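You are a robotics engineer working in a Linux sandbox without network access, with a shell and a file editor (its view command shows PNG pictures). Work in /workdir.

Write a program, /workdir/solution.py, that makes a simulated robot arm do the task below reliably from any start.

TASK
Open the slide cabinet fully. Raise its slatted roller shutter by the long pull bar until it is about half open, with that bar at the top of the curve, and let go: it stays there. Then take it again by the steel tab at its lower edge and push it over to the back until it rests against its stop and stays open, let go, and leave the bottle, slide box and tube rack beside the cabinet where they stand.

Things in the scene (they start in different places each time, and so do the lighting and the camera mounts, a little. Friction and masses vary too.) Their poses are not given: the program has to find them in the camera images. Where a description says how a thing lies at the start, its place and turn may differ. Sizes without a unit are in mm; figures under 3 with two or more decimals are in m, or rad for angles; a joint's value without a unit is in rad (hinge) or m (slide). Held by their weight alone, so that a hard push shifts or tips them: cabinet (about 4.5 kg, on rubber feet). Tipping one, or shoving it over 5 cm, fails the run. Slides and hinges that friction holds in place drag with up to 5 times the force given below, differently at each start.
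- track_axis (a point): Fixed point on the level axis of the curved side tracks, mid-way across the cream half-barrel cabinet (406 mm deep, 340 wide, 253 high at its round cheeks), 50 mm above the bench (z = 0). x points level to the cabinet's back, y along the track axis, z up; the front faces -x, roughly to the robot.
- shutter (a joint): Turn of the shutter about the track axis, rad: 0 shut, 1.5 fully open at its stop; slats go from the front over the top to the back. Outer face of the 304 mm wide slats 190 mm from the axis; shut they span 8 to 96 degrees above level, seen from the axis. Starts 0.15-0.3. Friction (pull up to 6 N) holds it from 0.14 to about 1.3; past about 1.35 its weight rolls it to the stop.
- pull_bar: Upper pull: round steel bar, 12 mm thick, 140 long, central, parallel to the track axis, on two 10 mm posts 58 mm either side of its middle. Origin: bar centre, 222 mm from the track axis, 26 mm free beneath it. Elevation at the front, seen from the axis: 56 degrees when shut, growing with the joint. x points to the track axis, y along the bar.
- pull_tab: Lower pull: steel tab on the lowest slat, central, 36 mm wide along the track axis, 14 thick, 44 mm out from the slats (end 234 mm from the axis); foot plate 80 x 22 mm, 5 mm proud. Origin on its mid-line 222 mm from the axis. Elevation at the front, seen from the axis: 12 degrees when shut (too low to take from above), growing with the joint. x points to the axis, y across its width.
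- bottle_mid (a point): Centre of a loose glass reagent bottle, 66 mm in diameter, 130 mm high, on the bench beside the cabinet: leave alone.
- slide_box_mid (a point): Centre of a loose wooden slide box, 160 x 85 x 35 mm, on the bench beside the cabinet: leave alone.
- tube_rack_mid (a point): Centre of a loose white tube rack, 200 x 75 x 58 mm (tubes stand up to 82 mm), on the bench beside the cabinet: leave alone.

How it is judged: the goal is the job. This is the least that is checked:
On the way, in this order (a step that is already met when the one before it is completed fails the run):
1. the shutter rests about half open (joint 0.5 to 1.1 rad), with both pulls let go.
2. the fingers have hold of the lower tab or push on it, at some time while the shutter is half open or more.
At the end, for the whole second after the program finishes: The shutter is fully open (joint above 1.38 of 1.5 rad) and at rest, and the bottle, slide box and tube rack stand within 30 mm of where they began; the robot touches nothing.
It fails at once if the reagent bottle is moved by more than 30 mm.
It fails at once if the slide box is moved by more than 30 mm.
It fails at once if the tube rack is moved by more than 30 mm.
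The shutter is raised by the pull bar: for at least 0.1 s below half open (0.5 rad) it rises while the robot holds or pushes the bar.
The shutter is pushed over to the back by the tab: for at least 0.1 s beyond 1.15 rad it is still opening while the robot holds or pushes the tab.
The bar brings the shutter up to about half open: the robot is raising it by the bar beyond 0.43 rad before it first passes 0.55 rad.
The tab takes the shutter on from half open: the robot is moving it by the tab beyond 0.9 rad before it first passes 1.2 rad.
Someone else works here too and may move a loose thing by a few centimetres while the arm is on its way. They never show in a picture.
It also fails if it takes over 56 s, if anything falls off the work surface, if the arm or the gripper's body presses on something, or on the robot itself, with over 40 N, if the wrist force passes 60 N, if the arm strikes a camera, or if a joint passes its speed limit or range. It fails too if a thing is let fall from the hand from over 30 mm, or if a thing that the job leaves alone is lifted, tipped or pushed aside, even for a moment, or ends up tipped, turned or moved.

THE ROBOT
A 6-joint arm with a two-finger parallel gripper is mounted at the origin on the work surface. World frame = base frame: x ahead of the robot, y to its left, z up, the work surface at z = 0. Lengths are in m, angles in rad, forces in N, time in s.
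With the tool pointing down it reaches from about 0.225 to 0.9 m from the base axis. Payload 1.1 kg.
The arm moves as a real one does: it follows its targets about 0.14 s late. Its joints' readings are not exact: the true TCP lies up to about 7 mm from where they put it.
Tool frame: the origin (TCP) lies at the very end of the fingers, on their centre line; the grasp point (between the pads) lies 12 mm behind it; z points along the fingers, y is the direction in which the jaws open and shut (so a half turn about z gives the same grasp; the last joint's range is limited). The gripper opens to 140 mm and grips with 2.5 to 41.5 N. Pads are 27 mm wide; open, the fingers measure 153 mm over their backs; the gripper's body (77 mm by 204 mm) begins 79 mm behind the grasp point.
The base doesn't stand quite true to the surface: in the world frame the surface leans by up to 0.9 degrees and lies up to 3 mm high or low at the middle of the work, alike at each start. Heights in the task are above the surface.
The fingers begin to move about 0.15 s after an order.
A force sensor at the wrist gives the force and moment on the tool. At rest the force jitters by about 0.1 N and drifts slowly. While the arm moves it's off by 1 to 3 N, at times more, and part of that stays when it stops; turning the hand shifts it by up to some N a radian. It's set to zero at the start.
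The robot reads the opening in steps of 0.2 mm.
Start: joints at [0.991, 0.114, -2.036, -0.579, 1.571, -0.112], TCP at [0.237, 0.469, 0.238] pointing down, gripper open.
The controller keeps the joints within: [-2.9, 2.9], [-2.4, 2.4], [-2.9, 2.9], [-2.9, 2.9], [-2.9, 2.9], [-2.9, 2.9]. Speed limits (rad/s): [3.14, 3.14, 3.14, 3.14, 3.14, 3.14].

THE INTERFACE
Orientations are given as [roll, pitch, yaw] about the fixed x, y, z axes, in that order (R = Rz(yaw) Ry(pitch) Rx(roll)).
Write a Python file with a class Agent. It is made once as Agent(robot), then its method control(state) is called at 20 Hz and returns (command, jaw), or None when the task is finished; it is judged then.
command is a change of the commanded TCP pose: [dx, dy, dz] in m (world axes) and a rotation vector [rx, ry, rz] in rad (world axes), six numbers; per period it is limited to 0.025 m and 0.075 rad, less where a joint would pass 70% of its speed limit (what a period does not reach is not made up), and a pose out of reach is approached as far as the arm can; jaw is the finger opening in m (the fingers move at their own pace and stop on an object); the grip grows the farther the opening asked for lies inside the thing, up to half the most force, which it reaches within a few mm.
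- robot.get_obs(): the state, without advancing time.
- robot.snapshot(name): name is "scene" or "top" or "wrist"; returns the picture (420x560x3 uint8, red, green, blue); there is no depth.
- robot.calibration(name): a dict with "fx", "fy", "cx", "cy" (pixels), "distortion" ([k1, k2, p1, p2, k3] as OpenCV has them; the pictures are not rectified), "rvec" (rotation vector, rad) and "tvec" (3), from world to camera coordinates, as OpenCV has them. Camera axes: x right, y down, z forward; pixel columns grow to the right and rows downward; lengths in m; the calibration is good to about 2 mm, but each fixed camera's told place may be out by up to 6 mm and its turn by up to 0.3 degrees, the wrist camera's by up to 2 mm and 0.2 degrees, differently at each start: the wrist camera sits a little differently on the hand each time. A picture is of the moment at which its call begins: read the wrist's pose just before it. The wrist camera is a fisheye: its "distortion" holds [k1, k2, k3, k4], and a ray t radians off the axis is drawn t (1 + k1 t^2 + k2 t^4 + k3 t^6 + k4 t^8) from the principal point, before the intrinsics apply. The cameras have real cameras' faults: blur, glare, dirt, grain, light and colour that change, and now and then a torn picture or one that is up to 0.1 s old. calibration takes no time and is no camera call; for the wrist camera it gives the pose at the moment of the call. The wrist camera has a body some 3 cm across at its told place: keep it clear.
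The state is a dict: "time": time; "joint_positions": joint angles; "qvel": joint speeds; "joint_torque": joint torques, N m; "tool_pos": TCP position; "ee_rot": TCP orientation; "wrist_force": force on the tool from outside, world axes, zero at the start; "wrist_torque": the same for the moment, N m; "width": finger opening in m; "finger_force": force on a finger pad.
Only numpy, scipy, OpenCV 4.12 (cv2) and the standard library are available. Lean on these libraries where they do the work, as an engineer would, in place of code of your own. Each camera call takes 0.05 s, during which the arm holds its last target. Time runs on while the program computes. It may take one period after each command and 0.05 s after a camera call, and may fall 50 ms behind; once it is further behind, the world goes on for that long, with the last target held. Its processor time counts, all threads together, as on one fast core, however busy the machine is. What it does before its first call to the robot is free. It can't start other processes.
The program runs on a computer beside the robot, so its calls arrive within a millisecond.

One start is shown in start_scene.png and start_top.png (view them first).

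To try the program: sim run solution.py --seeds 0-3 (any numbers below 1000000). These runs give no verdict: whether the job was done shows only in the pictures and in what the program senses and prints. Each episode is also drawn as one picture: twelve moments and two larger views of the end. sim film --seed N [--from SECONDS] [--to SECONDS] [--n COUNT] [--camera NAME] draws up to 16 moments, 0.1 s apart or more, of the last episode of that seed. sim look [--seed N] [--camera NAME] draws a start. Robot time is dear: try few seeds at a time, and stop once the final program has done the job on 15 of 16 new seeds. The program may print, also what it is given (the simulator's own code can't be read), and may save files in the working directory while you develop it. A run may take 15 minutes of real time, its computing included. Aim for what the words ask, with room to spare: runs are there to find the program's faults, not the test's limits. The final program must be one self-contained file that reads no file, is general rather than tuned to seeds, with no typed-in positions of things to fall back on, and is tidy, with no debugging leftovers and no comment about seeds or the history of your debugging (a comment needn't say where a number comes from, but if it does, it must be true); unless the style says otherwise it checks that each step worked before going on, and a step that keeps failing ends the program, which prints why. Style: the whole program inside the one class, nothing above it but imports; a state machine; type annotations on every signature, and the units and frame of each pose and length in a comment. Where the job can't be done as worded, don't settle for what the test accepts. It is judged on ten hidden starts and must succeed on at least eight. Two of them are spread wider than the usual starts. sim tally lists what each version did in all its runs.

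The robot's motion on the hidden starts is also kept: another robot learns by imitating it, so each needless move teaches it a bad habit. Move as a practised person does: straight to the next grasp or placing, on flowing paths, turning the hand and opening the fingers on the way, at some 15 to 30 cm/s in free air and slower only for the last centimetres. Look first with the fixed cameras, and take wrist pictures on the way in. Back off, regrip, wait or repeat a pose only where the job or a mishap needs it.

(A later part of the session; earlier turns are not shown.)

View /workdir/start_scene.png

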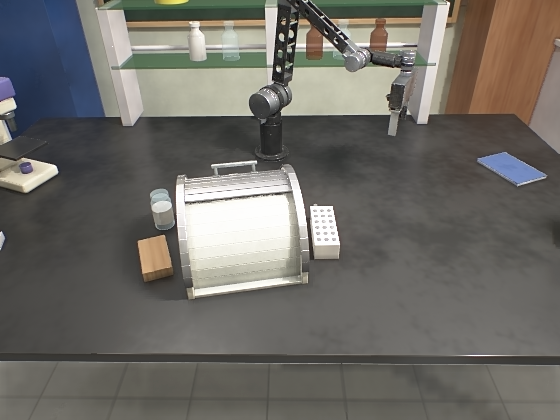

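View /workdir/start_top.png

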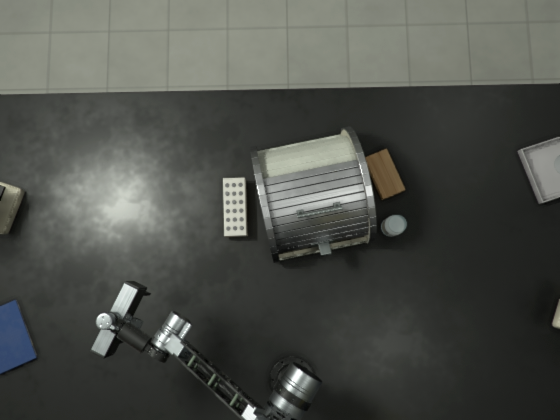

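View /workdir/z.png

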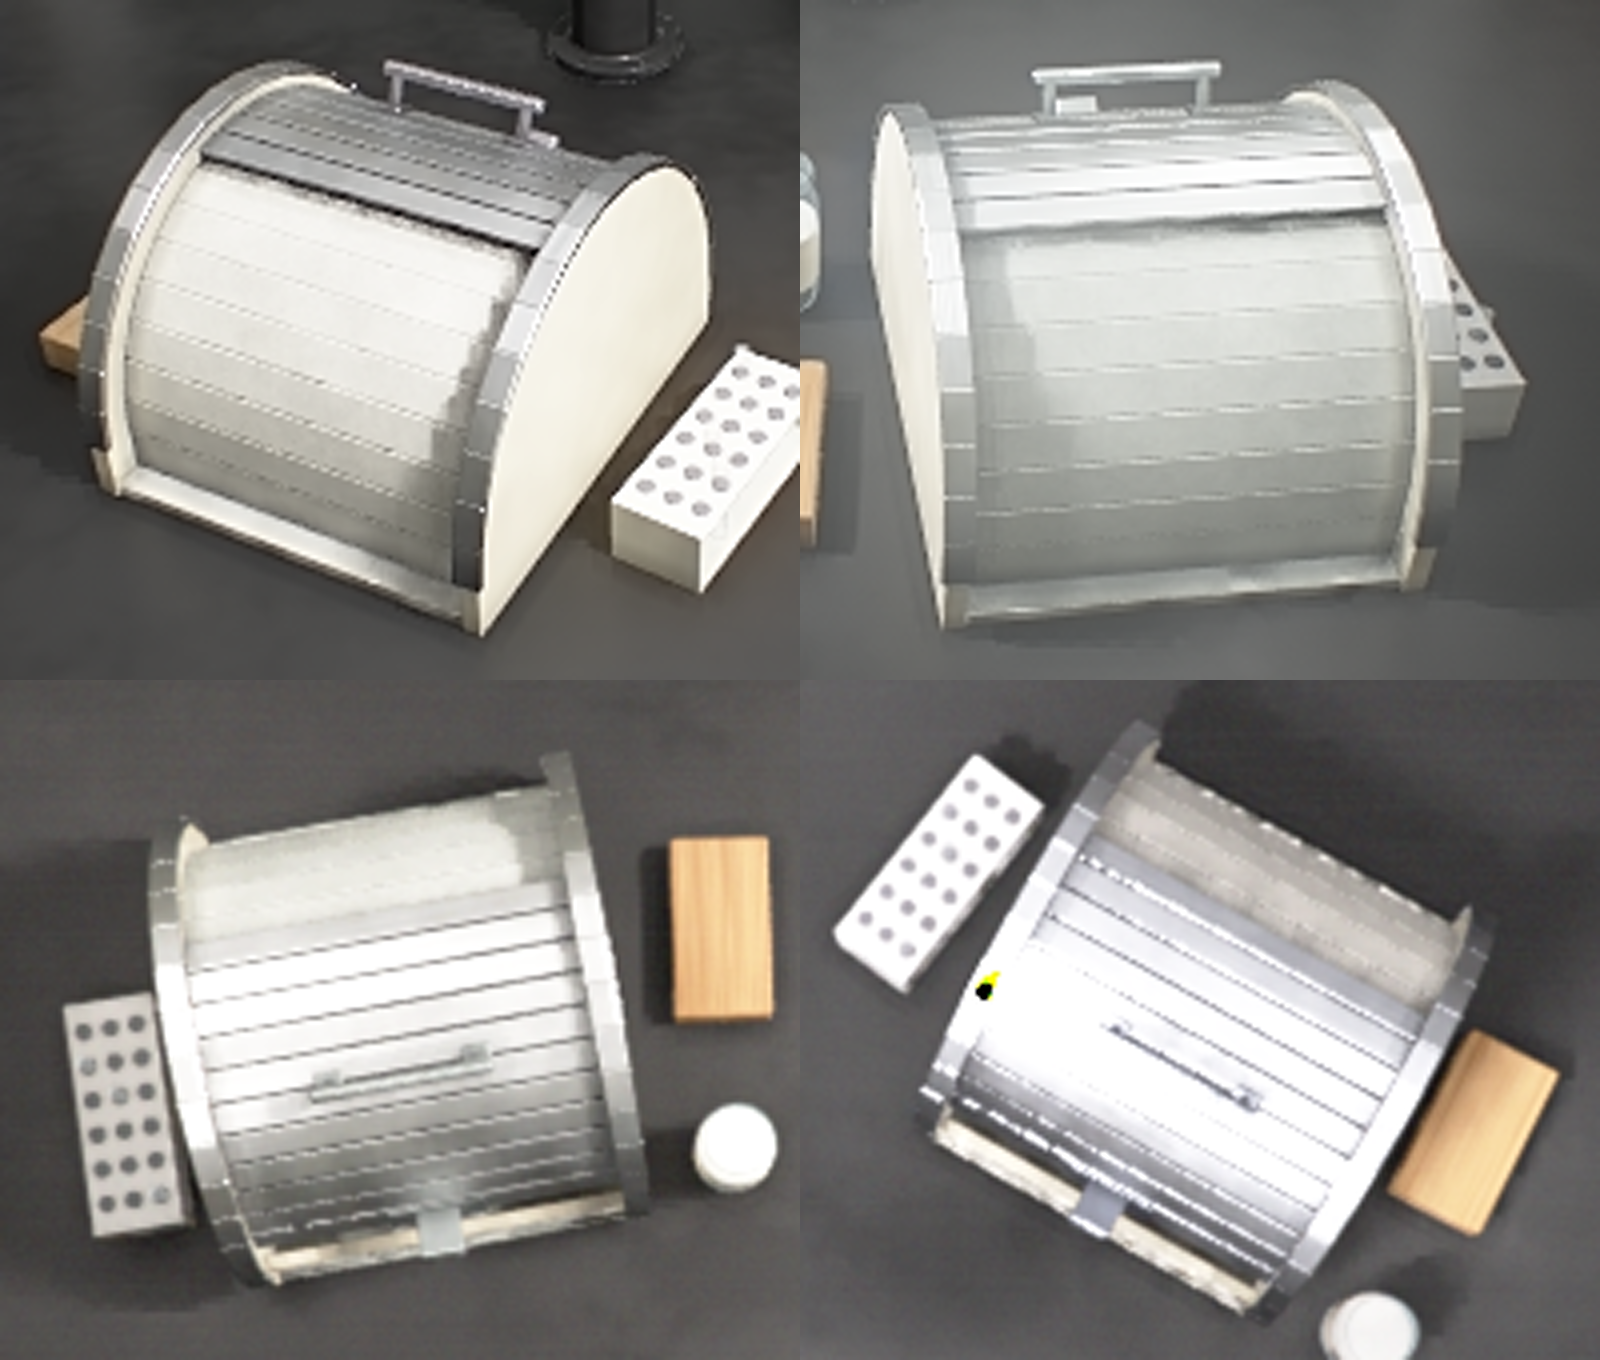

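```bash
cd /workdir; cat > dev.py <<'E'
import pickle,glob,cv2,numpy as np,time
from scipy.spatial.transform import Rotation as R
from scipy.optimize import minimize
fs=sorted(glob.glob('data/p*.pkl'))
D=[pickle.load(open(f,'rb')) for f in fs]
def line(a,b,n):
    a,b=np.array(a,float),np.array(b,float); s=(np.arange(n)+.5)/n
    return np.c_[a+s[:,None]*(b-a),np.tile((b-a)/np.linalg.norm(b-a),(n,1))]
def arc(r,y,a0,a1,n):
    a=np.radians(a0+(a1-a0)*(np.arange(n)+.5)/n)
    return np.c_[-r*np.cos(a),np.full(n,y),r*np.sin(a),np.sin(a),0*a,np.cos(a)]
def body(k):
    E=[]
    for s in (-1,1):
        E+=[arc(.204,s*.17,0,180,12*k),arc(.204,s*.148,0,180,8*k),line([-.203,s*.17,-.048],[.203,s*.17,-.048],6*k),line([s*.2,-.15,-.04],[s*.2,.15,-.04],6*k)]
    return np.vstack(E)
STEP=np.array([.008,.016,.03,.05,.08,.12,.17,.23,.3])
def visible(P,eye):
    d=eye[...,None,:]-P; d/=np.linalg.norm(d,axis=-1,keepdims=True)
    Q=P[:,None,:]+d[...,None,:]*STEP[:,None]
    r=np.hypot(Q[...,0],np.maximum(Q[...,2],0)); y=np.abs(Q[...,1])
    return ~((y<.168)&(r<np.where(y>.152,.2,.176))).any(-1)
def proj(c,P):
    Rm=R.from_rotvec(c['rvec']).as_matrix(); X=P@Rm.T+c['tvec']
    return X[...,:2]/X[...,2:]*[c['fx'],c['fy']]+[c['cx'],c['cy']]
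def feat(im,sig,spread):
    g=cv2.GaussianBlur(im.astype(np.float32).mean(2),(0,0),sig)
    gx,gy=cv2.Sobel(g,-1,1,0,scale=1/8),cv2.Sobel(g,-1,0,1,scale=1/8)
    m=np.hypot(gx,gy)+1e-6; w=m*m/(m*m+4**2); F=[]
    for a in np.arange(8)*np.pi/8:
        f=(w*((gx*np.cos(a)+gy*np.sin(a))/m)**8).astype(np.float32)
        if spread: f=cv2.GaussianBlur(cv2.dilate(f,np.ones((spread,spread))),(0,0),spread/3)
        F.append(f)
    return np.array(F)
def score(F,c,E,xy,yaw):
    Rz=R.from_euler('z',yaw).as_matrix(); Rm=R.from_rotvec(c['rvec']).as_matrix(); eye=-Rm.T@c['tvec']
    o=np.c_[xy,np.full(len(xy),.05)]
    E=E[visible(E[:,:3],(eye-o.mean(0))@Rz)]
    P=E[:,:3]@Rz.T+o[:,None]; u=proj(c,P); t=proj(c,P+.01*E[:,3:]@Rz.T)-u
    k=np.round(np.arctan2(t[...,0],-t[...,1])*8/np.pi).astype(int)%8
    u=np.clip(np.round(u).astype(int),0,[559,419])
    return F[k,u[...,1],u[...,0]].mean(1)
if __name__=='__main__':
    out=[];poses=[]
    for d in D:
        t0=time.time()
        Fs={n:feat(d[n][0],1.2,5) for n in ('top','scene')}
        xy=np.mgrid[.35:.85:.02,-.4:.4:.02].reshape(2,-1).T; yaws=np.radians(np.arange(-66,67,6))
        S=np.array([sum(score(Fs[n],d[n+'_cal'],body(1),xy,y) for n in Fs) for y in yaws])
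        i,j=np.unravel_index(S.argmax(),S.shape); p=np.r_[xy[j],yaws[i]]
        far=(np.linalg.norm(xy-xy[j],axis=1)>.05)[None]|(abs(yaws-yaws[i])>.25)[:,None]
        print(p.round(3),S.max().round(2),S[far].max().round(2),round(time.time()-t0,2),end=' ')
        Fs={n:feat(d[n][0],1,2) for n in ('top','scene')}
        xy=np.mgrid[-.02:.021:.003,-.02:.021:.003].reshape(2,-1).T+p[:2]; yaws=p[2]+np.radians(np.arange(-6,6.1,.75))
        S=np.array([sum(score(Fs[n],d[n+'_cal'],body(3),xy,y) for n in Fs) for y in yaws])
        i,j=np.unravel_index(S.argmax(),S.shape); p=np.r_[xy[j],yaws[i]]; print(p.round(3),S.max().round(2)); poses.append(p)
    np.save('poses.npy',poses)
    for n in ('top','scene'):
        T=[]
        for d,p in zip(D,poses):
            c=d[n+'_cal'];E=body(4);Rz=R.from_euler('z',p[2]).as_matrix();o=np.r_[p[:2],.05];Rm=R.from_rotvec(c['rvec']).as_matrix(); eye=-Rm.T@c['tvec']
            E=E[visible(E[:,:3],(eye-o)@Rz)];u=proj(c,E[:,:3]@Rz.T+o); u0=proj(c,o+[0,0,.07])
            M=np.array([[2,0,200-2*u0[0]],[0,2,190-2*u0[1]]]); im=cv2.warpAffine(d[n][0],M,(400,380))
            for a in u@M[:,:2].T+M[:,2]: cv2.circle(im,tuple(np.round(a).astype(int)),1,(255,0,0),-1)
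            T.append(im)
        cv2.imwrite(f'm_{n}.png',np.vstack([np.hstack(T[i:i+4]) for i in range(0,16,4)])[...,::-1])
E
python3 dev.py
```

View /workdir/m_top.png

View /workdir/m_scene.png

```text
[0.65  0.16  0.628] 1.49 1.04 0.89 [0.654 0.167 0.641] 1.23
[ 0.63   0.24  -0.209] 1.51 1.16 0.7 [ 0.637  0.235 -0.223] 1.3
[0.59  0.18  0.524] 1.52 1.1 0.78 [0.597 0.178 0.576] 1.32
[0.61  0.02  0.105] 1.24 0.96 0.77 [0.617 0.012 0.079] 1.13
[ 0.65  -0.12  -0.524] 1.57 1.14 0.77 [ 0.645 -0.128 -0.471] 1.36
[0.67  0.24  0.209] 1.48 0.95 0.74 [0.671 0.241 0.183] 1.3
[ 0.67   0.22  -0.314] 1.43 0.99 0.78 [ 0.665  0.221 -0.314] 1.26
[ 0.67  -0.16  -0.209] 1.39 1.1 0.8 [ 0.674 -0.153 -0.17 ] 1.26
[ 0.63   0.2   -0.314] 1.47 1.02 0.77 [ 0.625  0.204 -0.288] 1.27
[ 0.63 -0.1   0.  ] 1.5 1.13 0.75 [ 0.637 -0.093  0.026] 1.35
[ 0.55  -0.14  -0.524] 1.63 1.13 0.75 [ 0.551 -0.136 -0.537] 1.37
[ 0.67  -0.02  -0.314] 1.59 1.16 0.74 [ 0.668 -0.016 -0.262] 1.42
[ 0.63   0.    -0.314] 1.51 1.1 0.74 [ 0.634  0.001 -0.288] 1.36
[ 0.59  -0.14  -0.419] 1.56 1.08 0.76 [ 0.6   -0.136 -0.393] 1.32
[ 0.69 -0.06  0.  ] 1.46 1.09 0.76 [ 0.682 -0.065  0.013] 1.23
[0.71  0.06  0.733] 1.69 1.14 0.75 [0.705 0.055 0.759] 1.45
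```

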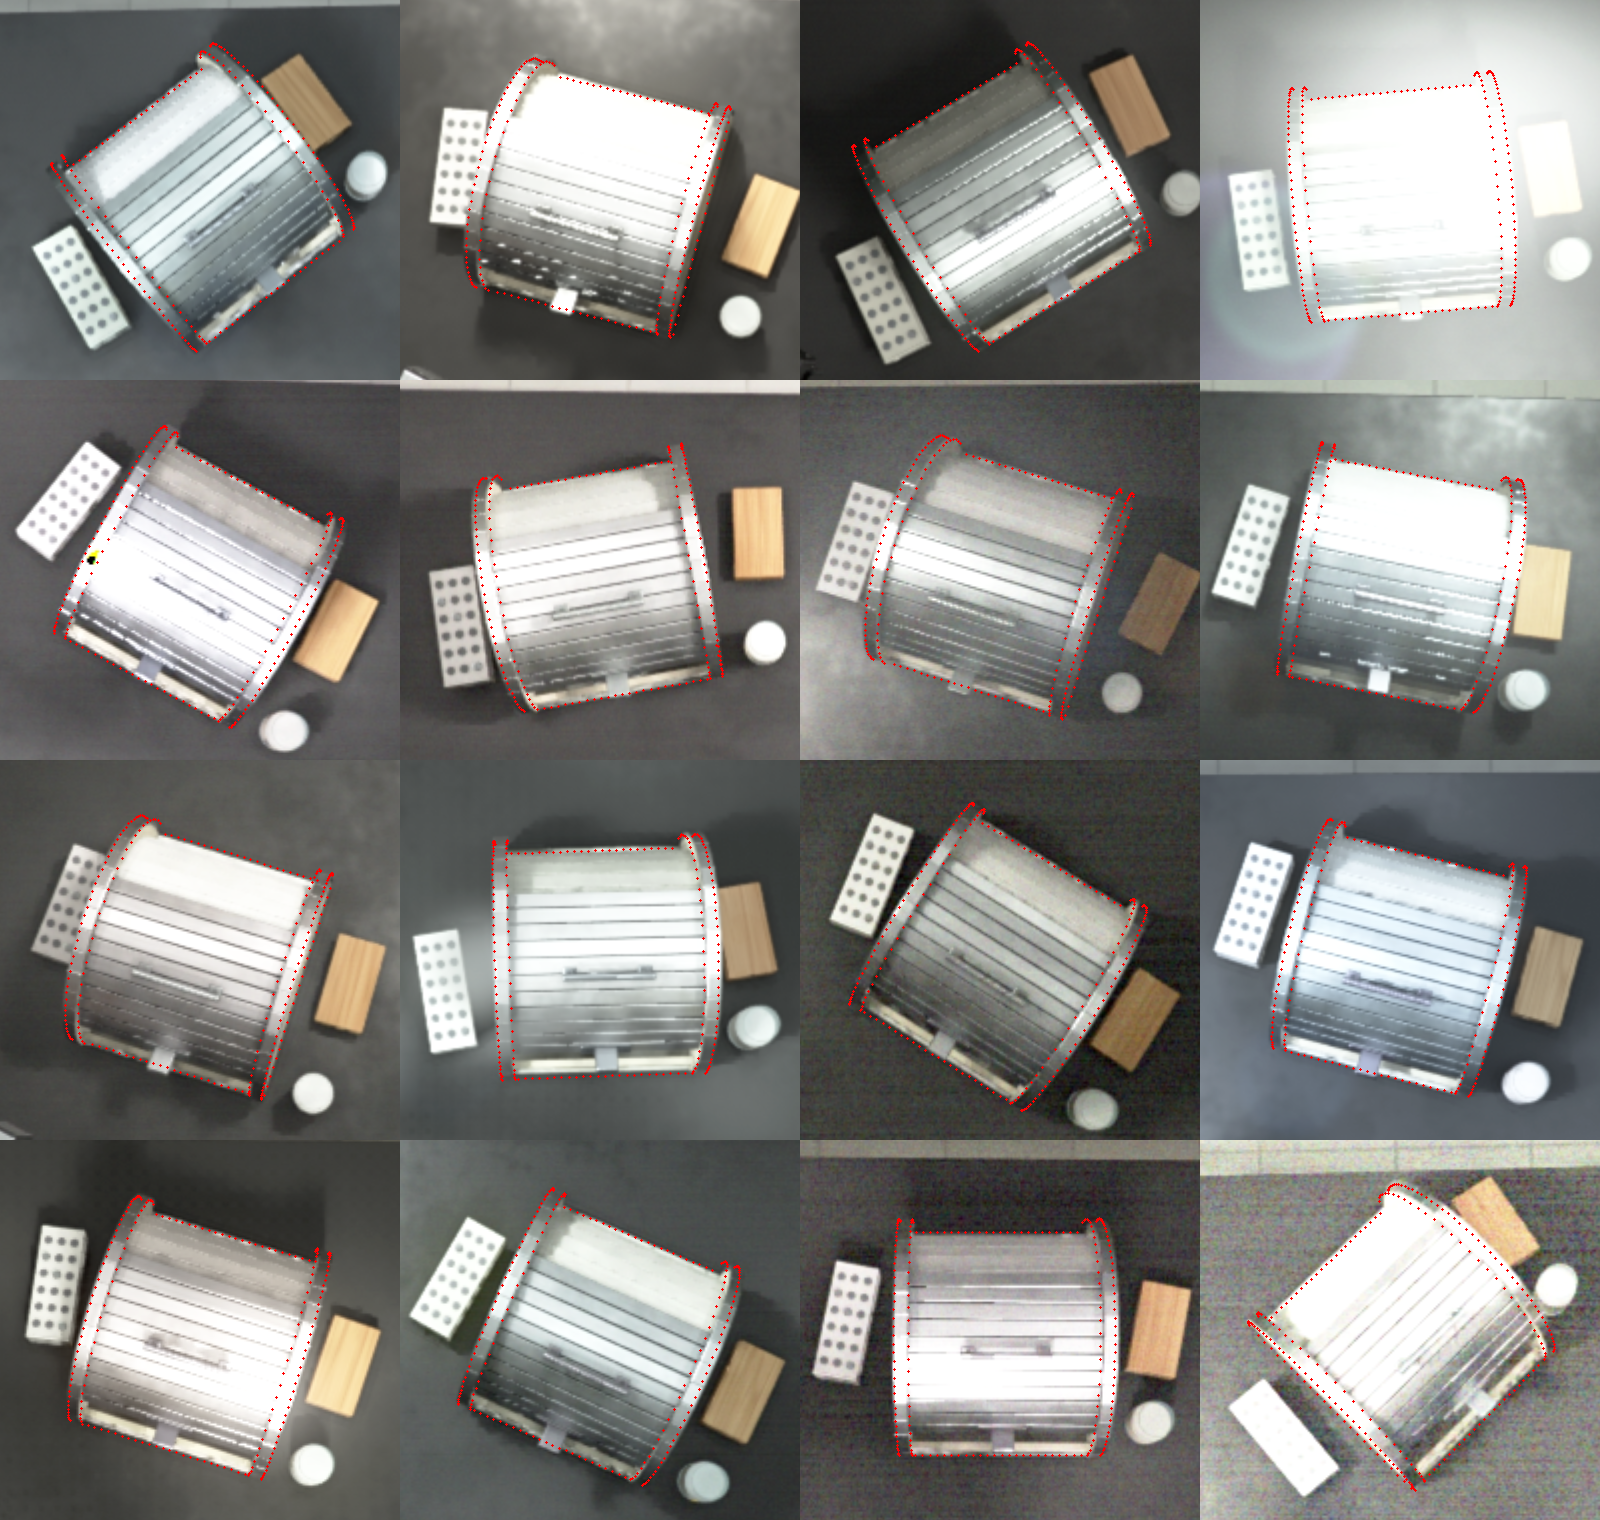

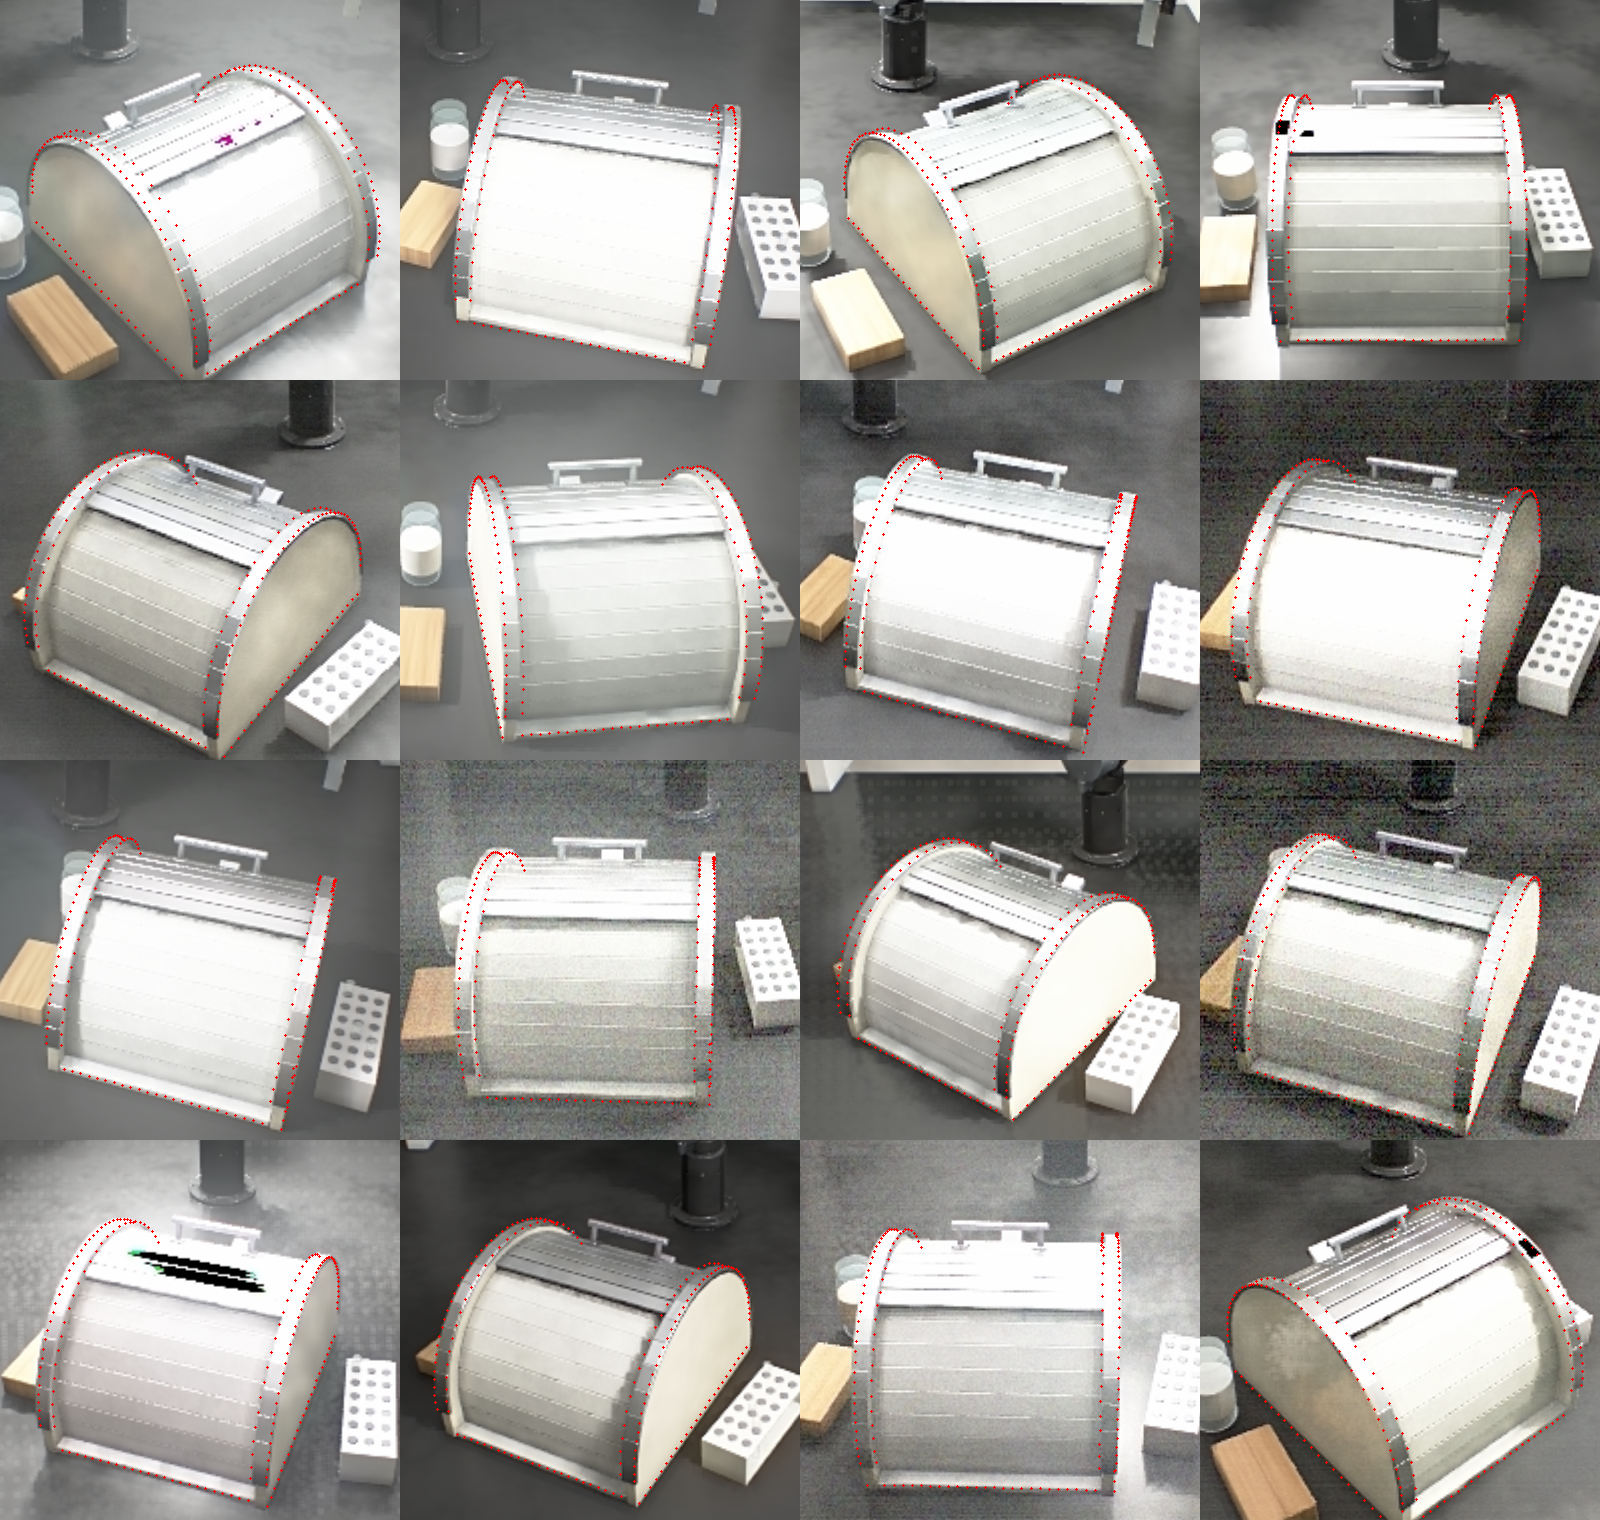

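```bash
cd /workdir; mkdir -p hov; { sed -n '1,3p;6,40p' dev.py | sed '/^if __name__/,$d'; cat <<'E'
class Agent:
    def __init__(s,robot): s.r=robot; s.g=s.run(); s.log=[]; s.pics=[]
    def control(s,st):
        s.st=st; s.log.append(st)
        return next(s.g,None)
    def snap(s,n):
        st=s.r.get_obs(); c=s.r.calibration(n); im=s.r.snapshot(n); s.pics.append((n,st,c,im)); return c,im
    def go(s,p,Q,T,jaw,look=False):
        p0,Q0=s.p.copy(),s.Q; w=(Q*Q0.inv()).as_rotvec(); N=int(T*20)
        for i in range(1,N+1):
            u=i/N;u=u*u*(3-2*u); pn=p0+u*(p-p0); Qn=R.from_rotvec(u*w)*Q0
            c=np.r_[pn-s.p,(Qn*s.Q.inv()).as_rotvec()]; s.p,s.Q=pn,Qn
            if look and i%10==0: s.snap('wrist')
            yield c,jaw
        for i in range(8): yield np.zeros(6),jaw
        for n in ('wrist','scene','top'): s.snap(n)
        print(s.st['joint_positions'].round(2),(s.st['tool_pos']-p).round(4),s.st['wrist_force'].round(1))
    def run(s):
        s.p=s.st['tool_pos'].copy(); s.Q=R.from_euler('xyz',s.st['ee_rot'])
        V=[s.snap(n) for n in ('top','scene')]
        Fs=[feat(v[1],1.2,5) for v in V]
        xy=np.mgrid[.45:.8:.02,-.3:.35:.02].reshape(2,-1).T; yaws=np.radians(np.arange(-54,55,6))
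        S=np.array([sum(score(F,v[0],body(1),xy,y) for F,v in zip(Fs,V)) for y in yaws])
        i,j=np.unravel_index(S.argmax(),S.shape); p=np.r_[xy[j],yaws[i]]; print(p)
        Rz=R.from_euler('z',p[2]);o=np.r_[p[:2],.05]
        def pose(a,r):
            a=np.radians(a); n=np.array([-np.cos(a),0,np.sin(a)]); x=np.array([0,1.,0])
            return o+Rz.apply(r*n), Rz*R.from_matrix(np.c_[x,np.cross(-n,x),-n])
        yield from s.go(*pose(69,.36),2.5,.07,True)
        yield from s.go(*pose(69,.27),.8,.07)
        yield from s.go(*pose(48,.28),1.,.06)
        yield from s.go(*pose(98,.28),2.,.014)
        pickle.dump((p,s.log,s.pics),open(f'/workdir/hov/h{abs(p[1])*100:.0f}_{p[2]:.1f}.pkl','wb'))
E
} > probe2.py; sim run probe2.py --seeds 0-3; ls hov pics
```

```text
seed 0: stopped at 0.10 s: the program stopped with an error, or used up its computing time (0.1 s)
  peaks (forces smoothed over 0.04 s; joint_speed as a share of its limit): {'wrist_N': 0.01, 'joint_speed': 0.0}
  printed:
    Traceback (most recent call last):
      File "/workdir/probe2.py", line 43, in control
        return next(s.g,None)
      File "/workdir/probe2.py", line 61, in run
        S=np.array([sum(score(F,v[0],body(1),xy,y) for F,v in zip(Fs,V)) for y in yaws])
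                    ~~~^^^^^^^^^^^^^^^^^^^^^^^^^^^^^^^^^^^^^^^^^^^^^^^^^
    TypeError: unsupported operand type(s) for +: 'int' and 'NoneType'
seed 1: stopped at 0.10 s: the program stopped with an error, or used up its computing time (0.1 s)
  peaks (forces smoothed over 0.04 s; joint_speed as a share of its limit): {'wrist_N': 0.01, 'joint_speed': 0.0}
  printed:
    Traceback (most recent call last):
      File "/workdir/probe2.py", line 43, in control
        return next(s.g,None)
      File "/workdir/probe2.py", line 61, in run
        S=np.array([sum(score(F,v[0],body(1),xy,y) for F,v in zip(Fs,V)) for y in yaws])
                    ~~~^^^^^^^^^^^^^^^^^^^^^^^^^^^^^^^^^^^^^^^^^^^^^^^^^
    TypeError: unsupported operand type(s) for +: 'int' and 'NoneType'
seed 2: stopped at 0.10 s: the program stopped with an error, or used up its computing time (0.1 s)
  peaks (forces smoothed over 0.04 s; joint_speed as a share of its limit): {'wrist_N': 0.01, 'joint_speed': 0.0}
  printed:
    Traceback (most recent call last):
      File "/workdir/probe2.py", line 43, in control
        return next(s.g,None)
      File "/workdir/probe2.py", line 61, in run
        S=np.array([sum(score(F,v[0],body(1),xy,y) for F,v in zip(Fs,V)) for y in yaws])
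                    ~~~^^^^^^^^^^^^^^^^^^^^^^^^^^^^^^^^^^^^^^^^^^^^^^^^^
    TypeError: unsupported operand type(s) for +: 'int' and 'NoneType'
seed 3: stopped at 0.10 s: the program stopped with an error, or used up its computing time (0.1 s)
  peaks (forces smoothed over 0.04 s; joint_speed as a share of its limit): {'wrist_N': 0.01, 'joint_speed': 0.0}
  printed:
    Traceback (most recent call last):
      File "/workdir/probe2.py", line 43, in control
        return next(s.g,None)
      File "/workdir/probe2.py", line 61, in run
        S=np.array([sum(score(F,v[0],body(1),xy,y) for F,v in zip(Fs,V)) for y in yaws])
                    ~~~^^^^^^^^^^^^^^^^^^^^^^^^^^^^^^^^^^^^^^^^^^^^^^^^^
    TypeError: unsupported operand type(s) for +: 'int' and 'NoneType'
4 run
hov:

pics:
look_1.png
look_2.png
look_3.png
look_4.png
```

```bash
cd /workdir; sed -i 's/^class Agent:/    return F[k,u[...,1],u[...,0]].mean(1)\nclass Agent:/' probe2.py; sed -n 34,41p probe2.py; sim run probe2.py --seeds 0-3; ls hov pics
```

```text
    Rz=R.from_euler('z',yaw).as_matrix(); Rm=R.from_rotvec(c['rvec']).as_matrix(); eye=-Rm.T@c['tvec']
    o=np.c_[xy,np.full(len(xy),.05)]
    E=E[visible(E[:,:3],(eye-o.mean(0))@Rz)]
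    P=E[:,:3]@Rz.T+o[:,None]; u=proj(c,P); t=proj(c,P+.01*E[:,3:]@Rz.T)-u
    k=np.round(np.arctan2(t[...,0],-t[...,1])*8/np.pi).astype(int)%8
    return F[k,u[...,1],u[...,0]].mean(1)
class Agent:
    def __init__(s,robot): s.r=robot; s.g=s.run(); s.log=[]; s.pics=[]
seed 0: stopped at 0.10 s: the program stopped with an error, or used up its computing time (0.1 s)
  peaks (forces smoothed over 0.04 s; joint_speed as a share of its limit): {'wrist_N': 0.01, 'joint_speed': 0.0}
  printed:
    Traceback (most recent call last):
      File "/workdir/probe2.py", line 44, in control
        return next(s.g,None)
      File "/workdir/probe2.py", line 62, in run
        S=np.array([sum(score(F,v[0],body(1),xy,y) for F,v in zip(Fs,V)) for y in yaws])
                    ~~~^^^^^^^^^^^^^^^^^^^^^^^^^^^^^^^^^^^^^^^^^^^^^^^^^
      File "/workdir/probe2.py", line 62, in <genexpr>
        S=np.array([sum(score(F,v[0],body(1),xy,y) for F,v in zip(Fs,V)) for y in yaws])
                        ~~~~~^^^^^^^^^^^^^^^^^^^^^
      File "/workdir/probe2.py", line 39, in score
        return F[k,u[...,1],u[...,0]].mean(1)
               ~^^^^^^^^^^^^^^^^^^^^^
    IndexError: arrays used as indices must be of integer (or boolean) type
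seed 1: stopped at 0.10 s: the program stopped with an error, or used up its computing time (0.1 s)
  peaks (forces smoothed over 0.04 s; joint_speed as a share of its limit): {'wrist_N': 0.01, 'joint_speed': 0.0}
  printed:
    Traceback (most recent call last):
      File "/workdir/probe2.py", line 44, in control
        return next(s.g,None)
      File "/workdir/probe2.py", line 62, in run
        S=np.array([sum(score(F,v[0],body(1),xy,y) for F,v in zip(Fs,V)) for y in yaws])
                    ~~~^^^^^^^^^^^^^^^^^^^^^^^^^^^^^^^^^^^^^^^^^^^^^^^^^
      File "/workdir/probe2.py", line 62, in <genexpr>
        S=np.array([sum(score(F,v[0],body(1),xy,y) for F,v in zip(Fs,V)) for y in yaws])
                        ~~~~~^^^^^^^^^^^^^^^^^^^^^
      File "/workdir/probe2.py", line 39, in score
        return F[k,u[...,1],u[...,0]].mean(1)
               ~^^^^^^^^^^^^^^^^^^^^^
    IndexError: arrays used as indices must be of integer (or boolean) type
seed 2: stopped at 0.10 s: the program stopped with an error, or used up its computing time (0.1 s)
  peaks (forces smoothed over 0.04 s; joint_speed as a share of its limit): {'wrist_N': 0.01, 'joint_speed': 0.0}
  printed:
    Traceback (most recent call last):
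      File "/workdir/probe2.py", line 44, in control
        return next(s.g,None)
      File "/workdir/probe2.py", line 62, in run
        S=np.array([sum(score(F,v[0],body(1),xy,y) for F,v in zip(Fs,V)) for y in yaws])
                    ~~~^^^^^^^^^^^^^^^^^^^^^^^^^^^^^^^^^^^^^^^^^^^^^^^^^
      File "/workdir/probe2.py", line 62, in <genexpr>
        S=np.array([sum(score(F,v[0],body(1),xy,y) for F,v in zip(Fs,V)) for y in yaws])
                        ~~~~~^^^^^^^^^^^^^^^^^^^^^
      File "/workdir/probe2.py", line 39, in score
        return F[k,u[...,1],u[...,0]].mean(1)
               ~^^^^^^^^^^^^^^^^^^^^^
    IndexError: arrays used as indices must be of integer (or boolean) type
seed 3: stopped at 0.10 s: the program stopped with an error, or used up its computing time (0.1 s)
  peaks (forces smoothed over 0.04 s; joint_speed as a share of its limit): {'wrist_N': 0.01, 'joint_speed': 0.0}
  printed:
    Traceback (most recent call last):
      File "/workdir/probe2.py", line 44, in control
        return next(s.g,None)
      File "/workdir/probe2.py", line 62, in run
        S=np.array([sum(score(F,v[0],body(1),xy,y) for F,v in zip(Fs,V)) for y in yaws])
                    ~~~^^^^^^^^^^^^^^^^^^^^^^^^^^^^^^^^^^^^^^^^^^^^^^^^^
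      File "/workdir/probe2.py", line 62, in <genexpr>
        S=np.array([sum(score(F,v[0],body(1),xy,y) for F,v in zip(Fs,V)) for y in yaws])
                        ~~~~~^^^^^^^^^^^^^^^^^^^^^
      File "/workdir/probe2.py", line 39, in score
        return F[k,u[...,1],u[...,0]].mean(1)
               ~^^^^^^^^^^^^^^^^^^^^^
    IndexError: arrays used as indices must be of integer (or boolean) type
4 run
hov:

pics:
look_1.png
look_2.png
look_3.png
look_4.png
```

```bash
cd /workdir; sed -i 's/^    return F\[k,u/    u=np.clip(np.round(u).astype(int),0,[559,419])\n&/' probe2.py; sim run probe2.py --seeds 0 && sim run probe2.py --seeds 1-3; ls hov pics
```

```text
seed 0: ran (10.44 s, 0.29 s of it while the program computed)
  peaks (forces smoothed over 0.04 s; joint_speed as a share of its limit): {'wrist_N': 1.59, 'joint_speed': 0.39}
  printed:
    [ 0.63 -0.1   0.  ]
    [-0.37 -0.18 -2.08 -0.67  1.7  -1.92] [0.0002 0.0011 0.0011] [-0.4  0.  -0.2]
    [-0.35 -0.   -2.17 -0.94  1.7  -1.9 ] [0.0006 0.0004 0.0015] [-0.3  0.  -0.2]
    [-0.53  0.03 -2.67 -1.79  1.92 -1.98] [0.0007 0.0009 0.0018] [-0.3  0.2 -0.2]
    [-0.22  0.42 -1.32 -0.03  1.54 -1.79] [0.     0.0005 0.0011] [-0.5 -0.1  0.3]
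seed 0 drawn, picture: /workdir/pics/film_25_0.png
1 run
seed 1: ran (10.37 s, 0.23 s of it while the program computed)
  peaks (forces smoothed over 0.04 s; joint_speed as a share of its limit): {'wrist_N': 1.27, 'joint_speed': 0.42}
  printed:
    [0.65       0.16       0.62831853]
    [-0.05 -0.07 -1.97 -0.61  1.8  -2.22] [0.0002 0.0009 0.0011] [0.3 0.5 0.1]
    [-0.01  0.09 -2.05 -0.87  1.79 -2.18] [0.0006 0.0005 0.0015] [0.2 0.7 0. ]
    [-0.27  0.08 -2.5  -1.53  2.12 -2.32] [0.0006 0.0011 0.0017] [-0.4  0.7  0.2]
    [ 0.2   0.49 -1.22 -0.01  1.52 -2.  ] [0.0002 0.0003 0.0013] [-0.1  0.6 -0.2]
seed 2: ran (10.39 s, 0.24 s of it while the program computed)
  peaks (forces smoothed over 0.04 s; joint_speed as a share of its limit): {'wrist_N': 1.39, 'joint_speed': 0.42}
  printed:
    [ 0.55       -0.14       -0.52359878]
    [-0.25 -0.34 -2.2  -0.64  1.48 -1.32] [0.0003 0.001  0.001 ] [-0.1 -0.2 -0. ]
    [-0.27 -0.16 -2.31 -0.94  1.48 -1.34] [0.0006 0.0006 0.0015] [0.1 0.3 0.1]
    [-0.11 -0.06 -2.78 -1.84  1.3  -1.25] [0.0006 0.0003 0.0019] [ 0.  -0.2 -0.1]
    [-0.37  0.26 -1.55 -0.1   1.59 -1.42] [0.0001 0.001  0.0012] [-0.1 -0.1 -0.1]
seed 3: ran (10.4 s, 0.25 s of it while the program computed)
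  peaks (forces smoothed over 0.04 s; joint_speed as a share of its limit): {'wrist_N': 1.45, 'joint_speed': 0.44}
  printed:
    [ 0.59       -0.14       -0.41887902]
    [-0.28 -0.25 -2.14 -0.68  1.52 -1.44] [0.0003 0.001  0.0011] [-0.2 -0.  -0.3]
    [-0.29 -0.07 -2.24 -0.97  1.53 -1.45] [0.0006 0.0006 0.0015] [-0.3  0.2 -0.4]
    [-0.22  0.02 -2.73 -1.9   1.44 -1.42] [0.0006 0.0003 0.0019] [ 0.2  0.1 -0.2]
    [-0.34  0.35 -1.42 -0.06  1.58 -1.49] [0.0001 0.001  0.0012] [-0.3 -0.  -0.1]
seed 1 drawn, picture: /workdir/pics/film_28_1.png
seed 2 drawn, picture: /workdir/pics/film_28_2.png
seed 3 drawn, picture: /workdir/pics/film_28_3.png
3 run
hov:
h10_0.0.pkl
h14_-0.4.pkl
h14_-0.5.pkl
h16_0.6.pkl

pics:
film_25_0.png
film_28_1.png
film_28_2.png
film_28_3.png
look_1.png
look_2.png
look_3.png
look_4.png
```

```bash
cd /workdir; cat > v3.py <<'E'
import pickle,glob,cv2,numpy as np
rows=[]
for f in sorted(glob.glob('hov/*.pkl')):
    p,log,pics=pickle.load(open(f,'rb')); W=[x[3] for x in pics if x[0]=='wrist']
    rows.append(np.hstack([W[i][:300,70:490] for i in (3,5,6,7)]))
cv2.imwrite('z.png',np.vstack(rows)[...,::-1])
E
python3 v3.py
```

View /workdir/z.png

View /workdir/pics/film_28_2.png

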